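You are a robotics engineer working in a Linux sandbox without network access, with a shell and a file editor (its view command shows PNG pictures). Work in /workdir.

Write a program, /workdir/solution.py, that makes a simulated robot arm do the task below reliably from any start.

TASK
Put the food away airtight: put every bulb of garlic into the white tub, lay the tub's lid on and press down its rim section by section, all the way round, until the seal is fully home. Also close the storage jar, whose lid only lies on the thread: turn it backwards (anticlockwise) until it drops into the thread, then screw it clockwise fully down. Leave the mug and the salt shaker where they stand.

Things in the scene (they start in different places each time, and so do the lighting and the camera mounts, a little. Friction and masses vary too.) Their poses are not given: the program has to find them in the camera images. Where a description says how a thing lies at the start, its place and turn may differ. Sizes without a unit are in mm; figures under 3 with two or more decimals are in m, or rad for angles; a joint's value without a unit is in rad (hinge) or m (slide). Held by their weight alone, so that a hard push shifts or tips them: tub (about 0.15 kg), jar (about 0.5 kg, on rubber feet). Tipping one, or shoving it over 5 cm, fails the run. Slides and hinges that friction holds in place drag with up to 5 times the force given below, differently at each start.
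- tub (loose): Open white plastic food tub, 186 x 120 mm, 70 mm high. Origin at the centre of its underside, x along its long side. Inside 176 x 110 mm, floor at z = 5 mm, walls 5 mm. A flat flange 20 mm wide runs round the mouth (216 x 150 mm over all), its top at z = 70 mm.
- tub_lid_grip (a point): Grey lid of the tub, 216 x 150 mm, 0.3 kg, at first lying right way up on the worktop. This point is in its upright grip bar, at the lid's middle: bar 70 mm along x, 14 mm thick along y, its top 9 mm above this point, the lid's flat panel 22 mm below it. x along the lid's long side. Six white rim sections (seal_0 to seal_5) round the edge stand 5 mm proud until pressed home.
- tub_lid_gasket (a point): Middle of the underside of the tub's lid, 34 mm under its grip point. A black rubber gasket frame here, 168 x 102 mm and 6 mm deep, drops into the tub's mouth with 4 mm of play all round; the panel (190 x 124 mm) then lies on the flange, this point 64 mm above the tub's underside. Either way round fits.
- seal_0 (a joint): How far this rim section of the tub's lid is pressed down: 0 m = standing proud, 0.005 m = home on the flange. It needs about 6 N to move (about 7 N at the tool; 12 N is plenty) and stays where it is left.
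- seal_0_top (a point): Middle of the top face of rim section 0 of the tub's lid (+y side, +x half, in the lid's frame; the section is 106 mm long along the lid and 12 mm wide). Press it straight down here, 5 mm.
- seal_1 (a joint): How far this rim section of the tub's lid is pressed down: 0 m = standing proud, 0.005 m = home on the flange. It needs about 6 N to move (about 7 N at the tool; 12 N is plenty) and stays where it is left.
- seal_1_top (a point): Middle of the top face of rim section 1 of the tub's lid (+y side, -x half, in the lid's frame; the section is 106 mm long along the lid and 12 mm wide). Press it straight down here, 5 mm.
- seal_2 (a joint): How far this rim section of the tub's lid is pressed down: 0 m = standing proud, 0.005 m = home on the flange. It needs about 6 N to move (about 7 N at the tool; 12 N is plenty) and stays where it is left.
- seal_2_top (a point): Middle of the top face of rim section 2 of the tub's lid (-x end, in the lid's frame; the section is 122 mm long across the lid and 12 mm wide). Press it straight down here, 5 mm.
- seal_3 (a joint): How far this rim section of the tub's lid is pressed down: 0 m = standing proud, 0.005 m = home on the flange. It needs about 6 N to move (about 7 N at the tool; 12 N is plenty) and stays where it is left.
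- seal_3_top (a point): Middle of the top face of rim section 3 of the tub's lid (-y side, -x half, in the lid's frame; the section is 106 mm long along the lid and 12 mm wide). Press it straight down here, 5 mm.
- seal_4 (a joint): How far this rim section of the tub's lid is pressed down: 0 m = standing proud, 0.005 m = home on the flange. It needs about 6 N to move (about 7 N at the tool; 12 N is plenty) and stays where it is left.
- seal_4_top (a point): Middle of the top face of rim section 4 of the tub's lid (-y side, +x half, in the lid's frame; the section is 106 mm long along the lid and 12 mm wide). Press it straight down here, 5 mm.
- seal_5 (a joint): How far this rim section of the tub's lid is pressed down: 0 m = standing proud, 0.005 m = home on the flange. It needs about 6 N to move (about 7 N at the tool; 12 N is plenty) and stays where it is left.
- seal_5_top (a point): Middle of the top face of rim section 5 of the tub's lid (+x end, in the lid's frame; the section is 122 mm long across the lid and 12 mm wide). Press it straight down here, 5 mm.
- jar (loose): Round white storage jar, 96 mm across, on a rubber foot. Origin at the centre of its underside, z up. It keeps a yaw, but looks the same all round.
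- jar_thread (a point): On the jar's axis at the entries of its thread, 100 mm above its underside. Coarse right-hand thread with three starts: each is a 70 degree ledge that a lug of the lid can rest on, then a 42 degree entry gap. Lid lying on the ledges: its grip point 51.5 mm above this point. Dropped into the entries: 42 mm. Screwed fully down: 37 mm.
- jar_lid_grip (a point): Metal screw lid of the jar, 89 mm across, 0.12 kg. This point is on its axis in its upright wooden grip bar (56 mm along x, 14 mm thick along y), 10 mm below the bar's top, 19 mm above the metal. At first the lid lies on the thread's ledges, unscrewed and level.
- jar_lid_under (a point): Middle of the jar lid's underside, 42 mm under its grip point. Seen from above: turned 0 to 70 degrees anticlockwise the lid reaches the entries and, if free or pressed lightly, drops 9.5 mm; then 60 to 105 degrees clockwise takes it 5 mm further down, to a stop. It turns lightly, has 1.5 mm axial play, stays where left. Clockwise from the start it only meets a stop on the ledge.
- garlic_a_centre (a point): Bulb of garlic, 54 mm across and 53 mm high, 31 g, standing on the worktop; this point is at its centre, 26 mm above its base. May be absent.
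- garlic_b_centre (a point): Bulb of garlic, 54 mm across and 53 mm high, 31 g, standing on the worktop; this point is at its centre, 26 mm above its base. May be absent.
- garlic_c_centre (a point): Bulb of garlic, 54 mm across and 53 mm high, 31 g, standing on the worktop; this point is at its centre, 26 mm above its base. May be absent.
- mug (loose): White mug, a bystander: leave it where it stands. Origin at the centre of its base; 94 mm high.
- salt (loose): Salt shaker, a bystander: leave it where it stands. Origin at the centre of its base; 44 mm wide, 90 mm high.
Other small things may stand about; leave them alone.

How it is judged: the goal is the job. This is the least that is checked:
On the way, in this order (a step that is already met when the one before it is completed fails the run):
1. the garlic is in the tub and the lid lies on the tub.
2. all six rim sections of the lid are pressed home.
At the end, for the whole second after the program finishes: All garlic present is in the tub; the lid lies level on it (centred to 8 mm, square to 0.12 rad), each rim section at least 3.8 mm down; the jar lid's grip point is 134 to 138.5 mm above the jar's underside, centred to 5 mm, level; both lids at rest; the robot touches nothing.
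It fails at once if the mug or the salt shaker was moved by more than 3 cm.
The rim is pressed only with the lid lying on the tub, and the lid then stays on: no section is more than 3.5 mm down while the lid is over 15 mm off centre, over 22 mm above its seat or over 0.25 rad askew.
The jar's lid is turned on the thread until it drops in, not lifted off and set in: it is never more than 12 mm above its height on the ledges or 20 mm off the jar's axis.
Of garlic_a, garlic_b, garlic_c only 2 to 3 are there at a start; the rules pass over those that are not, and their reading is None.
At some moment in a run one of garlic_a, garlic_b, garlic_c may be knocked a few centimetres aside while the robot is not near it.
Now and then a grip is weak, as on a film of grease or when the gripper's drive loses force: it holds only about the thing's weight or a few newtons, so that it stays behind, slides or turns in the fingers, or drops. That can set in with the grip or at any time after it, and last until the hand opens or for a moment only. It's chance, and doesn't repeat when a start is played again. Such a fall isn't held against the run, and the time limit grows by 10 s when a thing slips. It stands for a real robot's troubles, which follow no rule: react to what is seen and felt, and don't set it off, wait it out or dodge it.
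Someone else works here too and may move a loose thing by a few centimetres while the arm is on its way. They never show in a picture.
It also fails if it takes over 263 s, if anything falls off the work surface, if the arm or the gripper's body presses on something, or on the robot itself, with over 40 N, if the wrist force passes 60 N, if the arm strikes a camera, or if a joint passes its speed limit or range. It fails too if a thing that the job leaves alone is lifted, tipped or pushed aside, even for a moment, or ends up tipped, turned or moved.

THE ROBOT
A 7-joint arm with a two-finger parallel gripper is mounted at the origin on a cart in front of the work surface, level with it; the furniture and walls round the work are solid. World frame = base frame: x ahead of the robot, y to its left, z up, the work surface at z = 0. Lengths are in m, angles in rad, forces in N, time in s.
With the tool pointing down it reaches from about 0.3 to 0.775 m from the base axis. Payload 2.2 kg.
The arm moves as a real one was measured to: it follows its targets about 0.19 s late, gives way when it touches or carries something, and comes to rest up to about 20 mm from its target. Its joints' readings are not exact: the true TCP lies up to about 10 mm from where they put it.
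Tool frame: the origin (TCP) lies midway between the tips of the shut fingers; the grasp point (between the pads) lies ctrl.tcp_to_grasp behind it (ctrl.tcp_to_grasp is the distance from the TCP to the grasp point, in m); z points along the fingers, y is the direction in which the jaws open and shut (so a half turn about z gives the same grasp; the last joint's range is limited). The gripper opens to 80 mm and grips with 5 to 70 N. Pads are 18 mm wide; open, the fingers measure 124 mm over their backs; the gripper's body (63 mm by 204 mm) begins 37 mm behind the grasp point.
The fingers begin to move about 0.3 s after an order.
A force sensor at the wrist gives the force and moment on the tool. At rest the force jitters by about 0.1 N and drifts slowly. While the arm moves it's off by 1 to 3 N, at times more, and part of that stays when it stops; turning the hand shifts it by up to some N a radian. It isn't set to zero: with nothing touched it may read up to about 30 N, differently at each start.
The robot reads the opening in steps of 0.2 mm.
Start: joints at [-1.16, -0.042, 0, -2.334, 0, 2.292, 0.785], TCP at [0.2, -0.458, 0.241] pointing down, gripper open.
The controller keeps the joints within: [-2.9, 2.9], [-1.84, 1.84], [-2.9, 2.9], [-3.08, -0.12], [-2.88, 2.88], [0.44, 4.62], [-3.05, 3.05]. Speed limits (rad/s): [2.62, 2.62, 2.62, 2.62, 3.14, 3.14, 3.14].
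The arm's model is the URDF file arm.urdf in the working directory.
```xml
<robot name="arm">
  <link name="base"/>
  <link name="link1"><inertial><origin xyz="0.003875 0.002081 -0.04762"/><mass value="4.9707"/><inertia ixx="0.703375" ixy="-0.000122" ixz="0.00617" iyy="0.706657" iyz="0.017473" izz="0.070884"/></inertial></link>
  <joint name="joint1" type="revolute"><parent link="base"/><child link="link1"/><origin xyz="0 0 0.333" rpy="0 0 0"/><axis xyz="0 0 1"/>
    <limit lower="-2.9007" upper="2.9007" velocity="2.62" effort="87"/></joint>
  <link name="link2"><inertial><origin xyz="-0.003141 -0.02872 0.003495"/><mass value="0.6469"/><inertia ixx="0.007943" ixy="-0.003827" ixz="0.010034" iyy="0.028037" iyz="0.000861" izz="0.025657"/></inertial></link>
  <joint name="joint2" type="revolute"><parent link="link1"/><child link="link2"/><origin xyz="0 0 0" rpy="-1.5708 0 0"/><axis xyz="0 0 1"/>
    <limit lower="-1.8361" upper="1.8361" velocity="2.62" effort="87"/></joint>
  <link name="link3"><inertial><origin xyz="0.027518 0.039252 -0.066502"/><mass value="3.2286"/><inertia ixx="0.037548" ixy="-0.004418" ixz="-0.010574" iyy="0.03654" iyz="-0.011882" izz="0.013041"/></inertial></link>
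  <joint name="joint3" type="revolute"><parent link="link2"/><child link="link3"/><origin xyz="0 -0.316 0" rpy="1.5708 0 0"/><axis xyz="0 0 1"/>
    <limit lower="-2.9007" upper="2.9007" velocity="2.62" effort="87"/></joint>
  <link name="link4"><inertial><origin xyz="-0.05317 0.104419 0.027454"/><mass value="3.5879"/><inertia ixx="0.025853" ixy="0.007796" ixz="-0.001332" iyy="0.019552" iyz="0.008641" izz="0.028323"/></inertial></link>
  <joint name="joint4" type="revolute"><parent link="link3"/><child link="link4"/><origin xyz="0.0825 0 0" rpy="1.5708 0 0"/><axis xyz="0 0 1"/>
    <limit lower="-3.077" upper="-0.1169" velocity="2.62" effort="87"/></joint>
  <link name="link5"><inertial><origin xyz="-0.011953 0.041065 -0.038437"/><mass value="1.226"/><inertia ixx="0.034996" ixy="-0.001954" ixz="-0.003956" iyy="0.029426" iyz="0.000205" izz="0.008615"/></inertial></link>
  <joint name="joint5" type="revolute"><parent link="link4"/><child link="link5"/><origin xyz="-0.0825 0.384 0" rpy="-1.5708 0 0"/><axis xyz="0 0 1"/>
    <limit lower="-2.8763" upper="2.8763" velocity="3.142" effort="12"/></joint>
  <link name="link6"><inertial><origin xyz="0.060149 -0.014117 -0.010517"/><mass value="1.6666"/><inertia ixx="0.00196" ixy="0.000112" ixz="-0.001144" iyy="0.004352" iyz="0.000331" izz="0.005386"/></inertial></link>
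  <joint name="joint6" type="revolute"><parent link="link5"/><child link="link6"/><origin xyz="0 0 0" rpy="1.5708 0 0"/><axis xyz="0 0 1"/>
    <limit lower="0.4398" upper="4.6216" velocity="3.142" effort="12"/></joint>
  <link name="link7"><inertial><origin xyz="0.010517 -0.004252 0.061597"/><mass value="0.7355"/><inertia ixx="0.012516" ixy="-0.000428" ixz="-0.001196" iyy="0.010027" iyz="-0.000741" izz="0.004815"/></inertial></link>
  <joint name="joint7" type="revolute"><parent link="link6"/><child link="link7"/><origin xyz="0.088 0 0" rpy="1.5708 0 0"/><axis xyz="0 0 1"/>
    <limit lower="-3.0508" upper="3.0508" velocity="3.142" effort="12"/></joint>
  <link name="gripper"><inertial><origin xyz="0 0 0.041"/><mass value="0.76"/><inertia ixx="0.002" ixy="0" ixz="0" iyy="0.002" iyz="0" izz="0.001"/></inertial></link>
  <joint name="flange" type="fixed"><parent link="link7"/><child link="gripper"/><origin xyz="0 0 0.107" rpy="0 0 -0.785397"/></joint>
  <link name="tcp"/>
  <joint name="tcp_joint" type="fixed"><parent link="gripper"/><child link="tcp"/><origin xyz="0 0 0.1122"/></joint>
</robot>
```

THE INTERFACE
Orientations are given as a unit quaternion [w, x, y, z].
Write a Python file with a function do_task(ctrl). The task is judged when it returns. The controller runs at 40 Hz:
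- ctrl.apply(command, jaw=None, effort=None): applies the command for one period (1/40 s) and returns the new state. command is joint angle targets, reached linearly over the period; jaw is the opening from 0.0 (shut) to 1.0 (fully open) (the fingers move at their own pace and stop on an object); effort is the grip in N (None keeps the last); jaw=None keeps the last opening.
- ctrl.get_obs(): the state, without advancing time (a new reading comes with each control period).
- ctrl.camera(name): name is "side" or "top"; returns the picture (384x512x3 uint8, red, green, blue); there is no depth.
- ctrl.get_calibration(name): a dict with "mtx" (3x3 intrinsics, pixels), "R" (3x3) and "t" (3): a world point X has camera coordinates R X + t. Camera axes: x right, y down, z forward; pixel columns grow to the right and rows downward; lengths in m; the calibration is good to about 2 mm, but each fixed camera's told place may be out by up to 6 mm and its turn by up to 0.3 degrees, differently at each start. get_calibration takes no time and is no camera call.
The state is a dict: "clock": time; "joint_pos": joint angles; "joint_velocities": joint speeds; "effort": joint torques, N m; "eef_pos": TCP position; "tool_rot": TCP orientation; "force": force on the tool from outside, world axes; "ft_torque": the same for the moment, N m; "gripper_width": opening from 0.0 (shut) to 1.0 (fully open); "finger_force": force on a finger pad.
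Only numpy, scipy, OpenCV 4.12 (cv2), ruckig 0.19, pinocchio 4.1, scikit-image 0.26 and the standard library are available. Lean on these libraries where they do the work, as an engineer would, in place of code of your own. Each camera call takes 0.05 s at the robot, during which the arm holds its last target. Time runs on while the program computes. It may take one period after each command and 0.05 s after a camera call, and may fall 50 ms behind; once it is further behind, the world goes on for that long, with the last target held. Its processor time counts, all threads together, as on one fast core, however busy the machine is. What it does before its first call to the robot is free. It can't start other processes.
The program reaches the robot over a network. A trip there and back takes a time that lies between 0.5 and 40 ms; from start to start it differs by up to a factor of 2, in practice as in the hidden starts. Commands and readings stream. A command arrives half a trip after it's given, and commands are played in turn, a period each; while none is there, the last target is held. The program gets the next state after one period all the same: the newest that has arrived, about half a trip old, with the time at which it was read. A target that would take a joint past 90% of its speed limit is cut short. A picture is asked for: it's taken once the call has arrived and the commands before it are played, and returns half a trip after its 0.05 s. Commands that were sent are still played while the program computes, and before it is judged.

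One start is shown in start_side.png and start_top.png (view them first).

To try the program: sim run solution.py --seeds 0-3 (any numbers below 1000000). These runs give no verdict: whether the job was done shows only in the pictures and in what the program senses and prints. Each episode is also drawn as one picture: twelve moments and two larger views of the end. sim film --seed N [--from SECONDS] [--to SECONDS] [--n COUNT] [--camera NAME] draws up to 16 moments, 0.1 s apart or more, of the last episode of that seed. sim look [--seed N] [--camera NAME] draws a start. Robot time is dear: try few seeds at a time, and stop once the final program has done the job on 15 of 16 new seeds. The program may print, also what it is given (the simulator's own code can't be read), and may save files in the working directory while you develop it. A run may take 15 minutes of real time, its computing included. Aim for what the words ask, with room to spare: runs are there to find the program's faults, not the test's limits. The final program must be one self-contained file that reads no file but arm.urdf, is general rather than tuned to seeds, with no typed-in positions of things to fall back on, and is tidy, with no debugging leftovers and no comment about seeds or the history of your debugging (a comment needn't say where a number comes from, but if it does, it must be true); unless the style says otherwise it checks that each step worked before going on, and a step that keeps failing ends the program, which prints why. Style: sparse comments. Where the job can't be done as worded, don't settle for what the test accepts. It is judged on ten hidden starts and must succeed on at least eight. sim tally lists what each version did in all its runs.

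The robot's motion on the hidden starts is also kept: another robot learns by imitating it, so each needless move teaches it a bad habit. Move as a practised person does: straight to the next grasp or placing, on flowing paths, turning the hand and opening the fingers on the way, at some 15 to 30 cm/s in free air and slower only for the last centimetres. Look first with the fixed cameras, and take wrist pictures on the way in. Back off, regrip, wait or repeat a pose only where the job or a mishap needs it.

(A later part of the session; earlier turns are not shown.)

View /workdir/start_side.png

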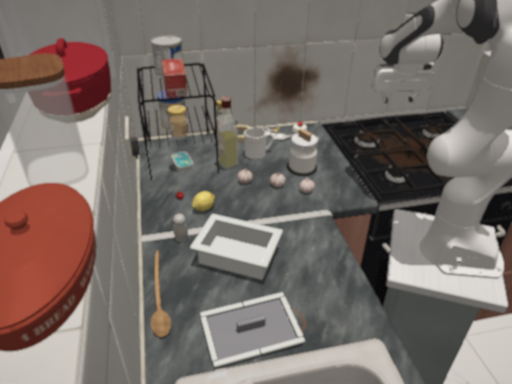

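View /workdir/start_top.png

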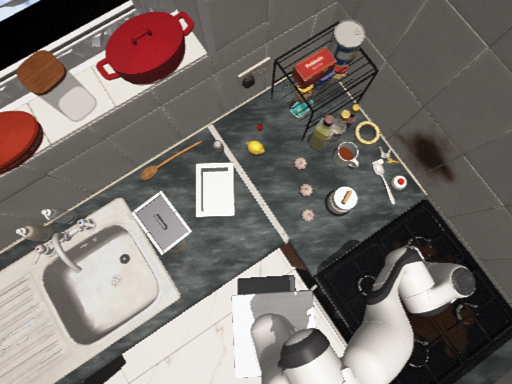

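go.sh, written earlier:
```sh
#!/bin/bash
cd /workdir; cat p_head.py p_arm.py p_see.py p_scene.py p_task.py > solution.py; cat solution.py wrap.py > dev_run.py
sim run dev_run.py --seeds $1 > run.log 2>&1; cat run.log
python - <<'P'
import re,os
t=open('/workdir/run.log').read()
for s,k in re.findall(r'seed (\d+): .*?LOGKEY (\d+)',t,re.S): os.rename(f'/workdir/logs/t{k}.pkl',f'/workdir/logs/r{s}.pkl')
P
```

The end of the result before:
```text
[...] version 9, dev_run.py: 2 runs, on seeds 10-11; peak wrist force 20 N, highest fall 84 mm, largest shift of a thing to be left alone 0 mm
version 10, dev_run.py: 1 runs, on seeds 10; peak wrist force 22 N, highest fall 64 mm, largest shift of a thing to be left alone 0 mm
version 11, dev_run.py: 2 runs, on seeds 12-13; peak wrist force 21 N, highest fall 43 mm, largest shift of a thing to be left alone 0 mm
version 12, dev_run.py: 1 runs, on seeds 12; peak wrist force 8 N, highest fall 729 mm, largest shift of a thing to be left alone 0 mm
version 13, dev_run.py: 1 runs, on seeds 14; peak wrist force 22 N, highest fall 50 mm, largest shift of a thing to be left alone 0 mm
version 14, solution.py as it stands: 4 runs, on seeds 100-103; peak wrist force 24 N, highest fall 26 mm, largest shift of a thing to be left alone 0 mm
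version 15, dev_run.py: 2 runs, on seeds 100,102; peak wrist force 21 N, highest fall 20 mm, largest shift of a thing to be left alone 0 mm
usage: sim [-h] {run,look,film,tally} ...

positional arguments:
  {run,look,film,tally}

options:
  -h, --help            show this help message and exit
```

```bash
cd /workdir && cat > t_scan.py <<'E'
import pickle,glob,re,numpy as np,pinocchio as pin
np.set_printoptions(precision=1,suppress=True,linewidth=200)
for f in sorted(glob.glob('logs/r*.pkl'),key=lambda s:int(re.findall(r'\d+',s)[0])):
    L=pickle.load(open(f,'rb'))['log']
    if 'push' not in L[0]: continue
    T=np.array([l['clock'] for l in L]);W=np.array([l['gripper_width']*80 for l in L]);FF=np.array([l['finger_force'] for l in L])
    J=np.array([l['jaw'] for l in L],float);Z=np.array([l['eef_pos'][2]+l['off'][2] for l in L])*1e3
    ev=[]
    for i in range(6,len(L)):
        if (J[i-16:i+1]==0).all() and W[i-4]>10 and FF[i-4]>18 and FF[i]<0.45*FF[i-4] and (not ev or T[i]-ev[-1][0]>1): ev.append((round(T[i],1),round(FF[i-4]),round(FF[i]),round(W[i],1)))
    pick=[i for i in range(len(L)) if FF[i]>50 and abs(W[i]-13.6)<.5]
    s=''
    if pick:
        seat=[i for i in pick if L[i]['push']==5.0]
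        if seat:
            i=seat[-1];l=L[i]; F=l['force']-l['zero'][:3];M=l['ft_torque']-l['zero'][3:]
            c=(np.array([-M[1],M[0]])-0.222*F[:2])/F[2]
            R=pin.Quaternion(*l['tool_rot']).matrix()
            s='gap %.1f lever %s tilt %s'%(Z[i]-Z[pick[0]]-64,c*1e3,R[:2,2]*1e3)
    print(f,s,'weak',ev)
E
python t_scan.py
```

```text
logs/r0.pkl  weak []
logs/r1.pkl  weak []
logs/r2.pkl gap -0.4 lever [-30.4 -75.1] tilt [0.6 0.1] weak []
logs/r3.pkl gap 0.6 lever [  6.3 -67.2] tilt [4.5 0.3] weak []
logs/r4.pkl gap -0.9 lever [12.5 41.7] tilt [5.1 0.8] weak []
logs/r5.pkl gap 2.1 lever [ 92.8 -86.3] tilt [5.9 1. ] weak []
logs/r6.pkl gap -0.7 lever [-22.  -92.3] tilt [1.2 0.5] weak []
logs/r7.pkl gap -0.6 lever [-17.2 -71.9] tilt [2.2 0.3] weak []
logs/r8.pkl gap -1.0 lever [-42.  -69.9] tilt [2.4 0.6] weak []
logs/r9.pkl gap 0.1 lever [ 56.1 -33.6] tilt [3.3 0.6] weak []
logs/r10.pkl gap 10.6 lever [  8.6 -44. ] tilt [ 3.9 -1.2] weak []
logs/r11.pkl gap -0.1 lever [-30.7 -58.5] tilt [ 1.4 -1.7] weak [(np.float64(36.6), 60, 19, np.float64(13.8))]
logs/r12.pkl  weak []
logs/r13.pkl gap 1.2 lever [-39.6 -22. ] tilt [ 1.3 -1.6] weak []
logs/r14.pkl  weak []
logs/r100.pkl gap -1.0 lever [-42.6 -43.8] tilt [2.9 0.7] weak [(np.float64(5.0), 35, 12, np.float64(13.9))]
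logs/r102.pkl gap 2.0 lever [ 60.3 -65.7] tilt [6.9 0.1] weak []
```

```bash
cd /workdir && md5sum solution.py && sim run solution.py --seeds 104-107
```

```text
8275ae1c045f9088f136bf48295b37a1  solution.py
seed 104: ran (42.31 s, 0.24 s of it while the program computed)
  peaks (forces smoothed over 0.04 s; joint_speed as a share of its limit): {'wrist_N': 21.71, 'joint_speed': 0.44}; upsets: ['garlic_b knocked at 40.9 s']
  printed:
    Done.
seed 105: ran (44.44 s, 0.23 s of it while the program computed)
  peaks (forces smoothed over 0.04 s; joint_speed as a share of its limit): {'wrist_N': 21.22, 'joint_speed': 0.49}; upsets: ['tub was moved 29 mm at 14.0 s', 'garlic_b knocked at 43.0 s']
  printed:
    Done.
seed 106: ran (53.79 s, 0.68 s of it while the program computed)
  peaks (forces smoothed over 0.04 s; joint_speed as a share of its limit): {'wrist_N': 22.98, 'joint_speed': 0.4}
  printed:
    Done.
seed 107: ran (47.08 s, 0.24 s of it while the program computed)
  peaks (forces smoothed over 0.04 s; joint_speed as a share of its limit): {'wrist_N': 22.45, 'joint_speed': 0.63}
  printed:
    Done.
seed 104 drawn, picture: /workdir/pics/film_49_104.png
seed 105 drawn, picture: /workdir/pics/film_49_105.png
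seed 106 drawn, picture: /workdir/pics/film_49_106.png
seed 107 drawn, picture: /workdir/pics/film_49_107.png
4 run
```

View /workdir/pics/film_49_104.png

View /workdir/pics/film_49_105.png

View /workdir/pics/film_49_106.png

View /workdir/pics/film_49_107.png

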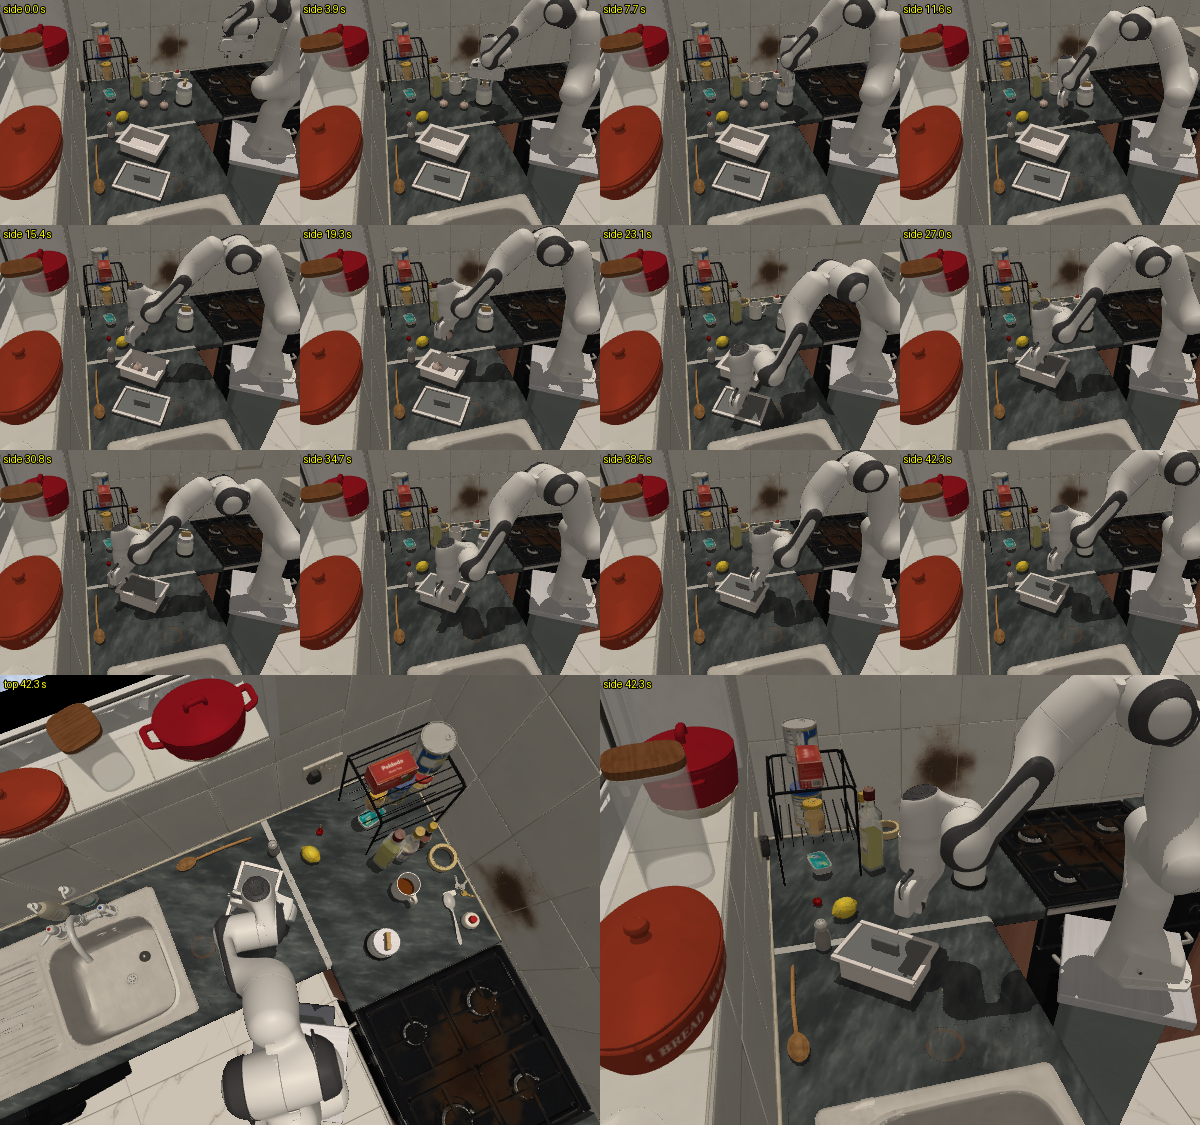

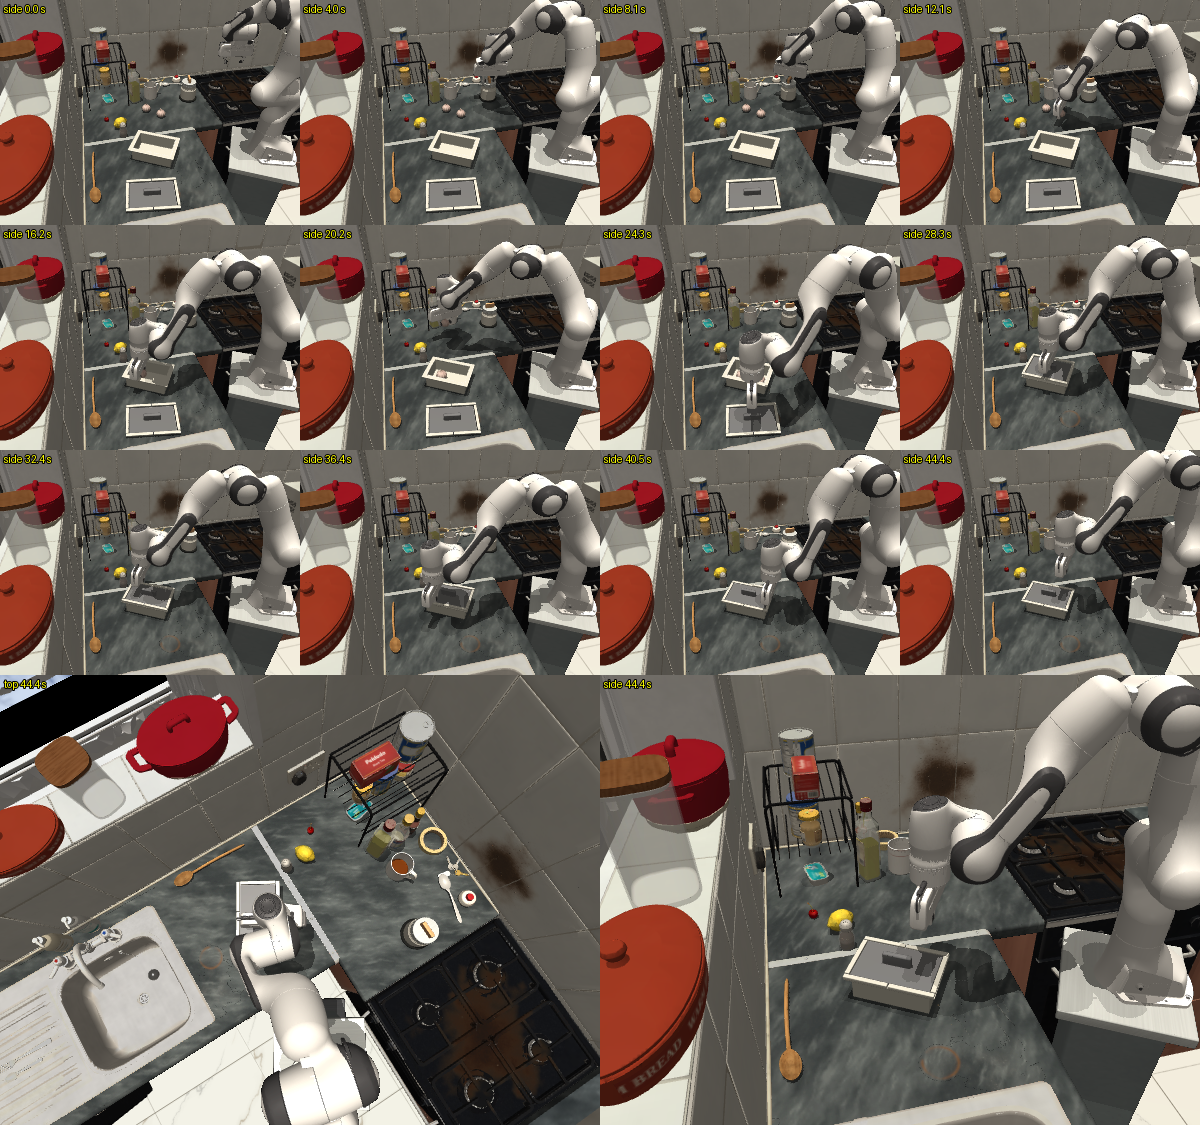

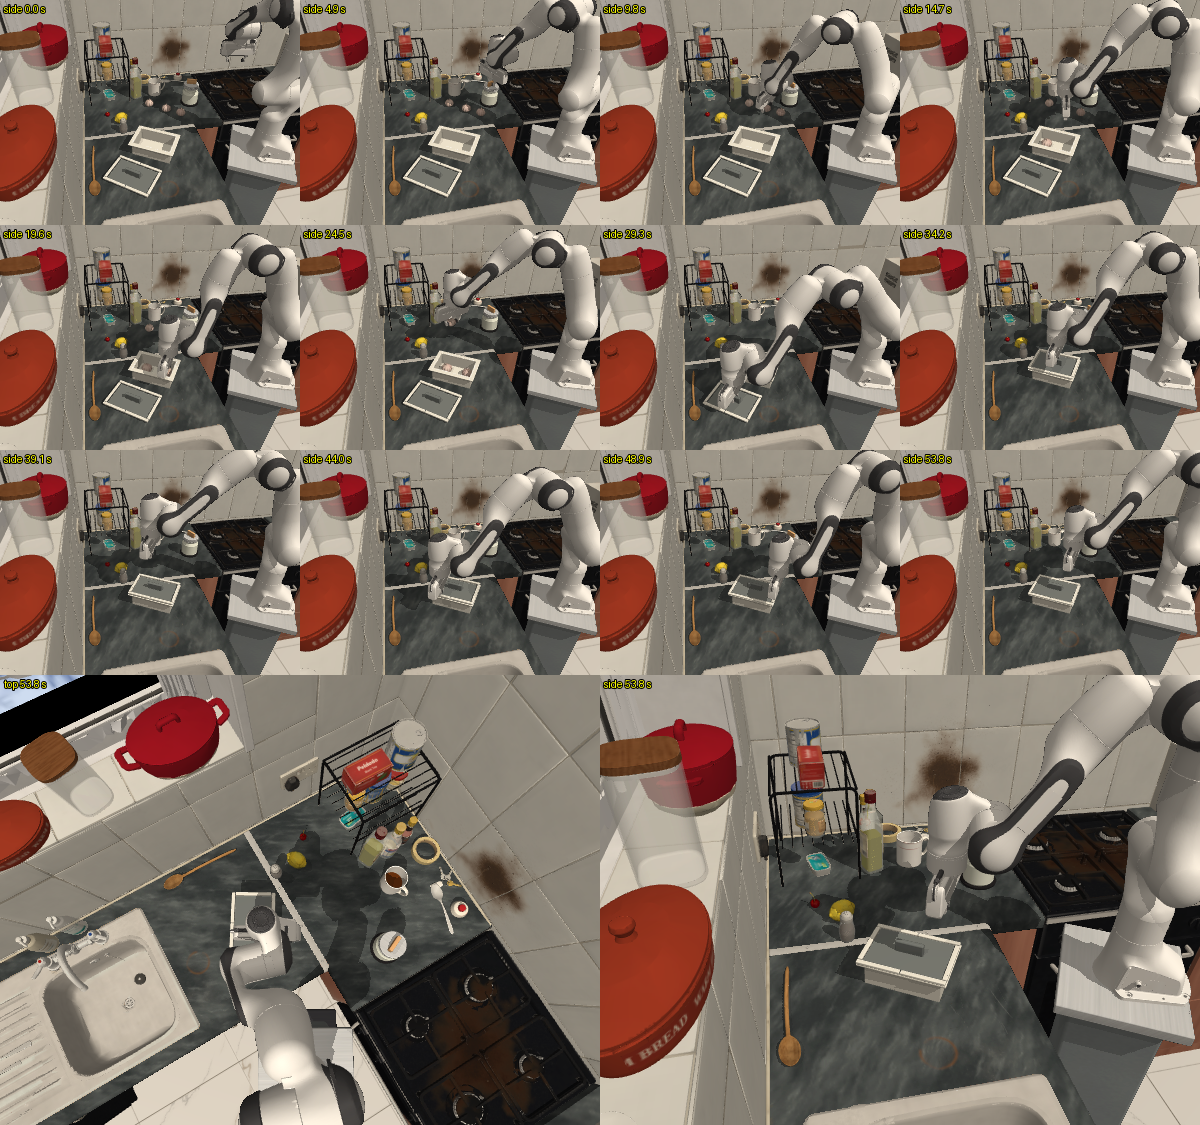

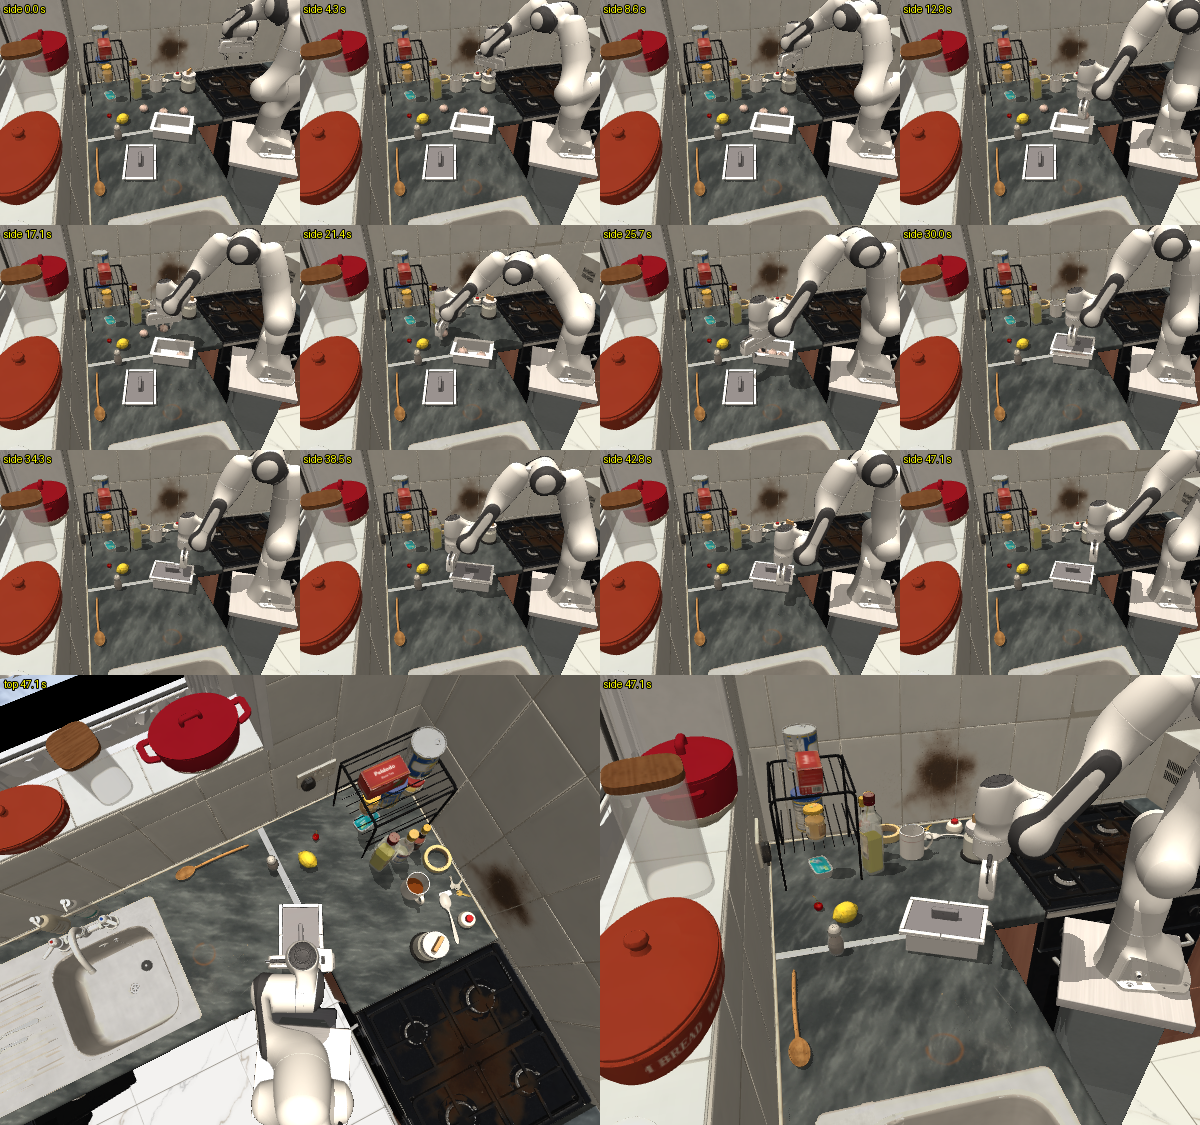

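```bash
cd /workdir && sim film --seed 106 --from 30 --to 37.5 --n 16 --camera side; cp pics/part_*_106.png pics/keep106.png; ./go.sh 106
```

View /workdir/pics/keep106.png

```text
picture: /workdir/pics/part_4_106.png
seed 106: ran (49.82 s, 0.33 s of it while the program computed)
  peaks (forces smoothed over 0.04 s; joint_speed as a share of its limit): {'wrist_N': 24.63, 'joint_speed': 0.4}
  printed:
      2.88  touch -> True off -0.8
      3.60 grip_jar_lid -> True z 135.0 dz -99.1 dyaw 1.29 w 13.9
      6.35 find_thread -> None z 123.1 dz -11.8 dyaw 0.81 w 13.8
      8.40 screw_down -> True z 118.3 dz -4.9 dyaw -1.60 w 13.8
     11.72 pick_garlic -> True z 16.7 dz -107.6 dyaw 0.51 w 51.3
     15.09 put_garlic -> True z 49.3 dz 32.6 dyaw 0.25 w 57.2
     17.97 pick_garlic -> True z 17.2 dz -32.1 dyaw 0.67 w 50.7
     21.32 put_garlic -> True z 50.0 dz 32.8 dyaw -0.67 w 56.7
     22.50   track tub [-3.2  0.1  0.  -7.   0.   0. ]
     24.47 pick_garlic -> True z 15.8 dz -34.1 dyaw -0.90 w 49.1
     28.13 put_garlic -> True z 50.2 dz 34.3 dyaw 0.90 w 55.0
     29.37 garlic_is_missing False None
     32.48   locate_held_lid [  0.4   0.2   0.2   2.9  -1.3 -10. ]
     33.36  touch -> True off -0.9
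     34.33 seat_lid -> True z 88.3 dz 67.3 dyaw 0.10 w 34.9
     36.74 press_home -> True top 82.8 sunk 7.0 slide 13.1 N end 18.5 N
     38.60 press_home -> True top 81.8 sunk 5.9 slide 8.2 N end 14.1 N
     40.63 press_home -> True top 80.9 sunk 4.8 slide 7.4 N end 12.1 N
     43.02 press_home -> True top 80.3 sunk 4.5 slide 12.2 N end 18.0 N
     45.40 press_home -> True top 80.4 sunk 4.6 slide 12.6 N end 16.0 N
     47.49 press_home -> True top 81.3 sunk 5.5 slide 13.0 N end 17.9 N
    Done.
    LOGKEY 01722548
seed 106 drawn, picture: /workdir/pics/film_50_106.png
1 run
```

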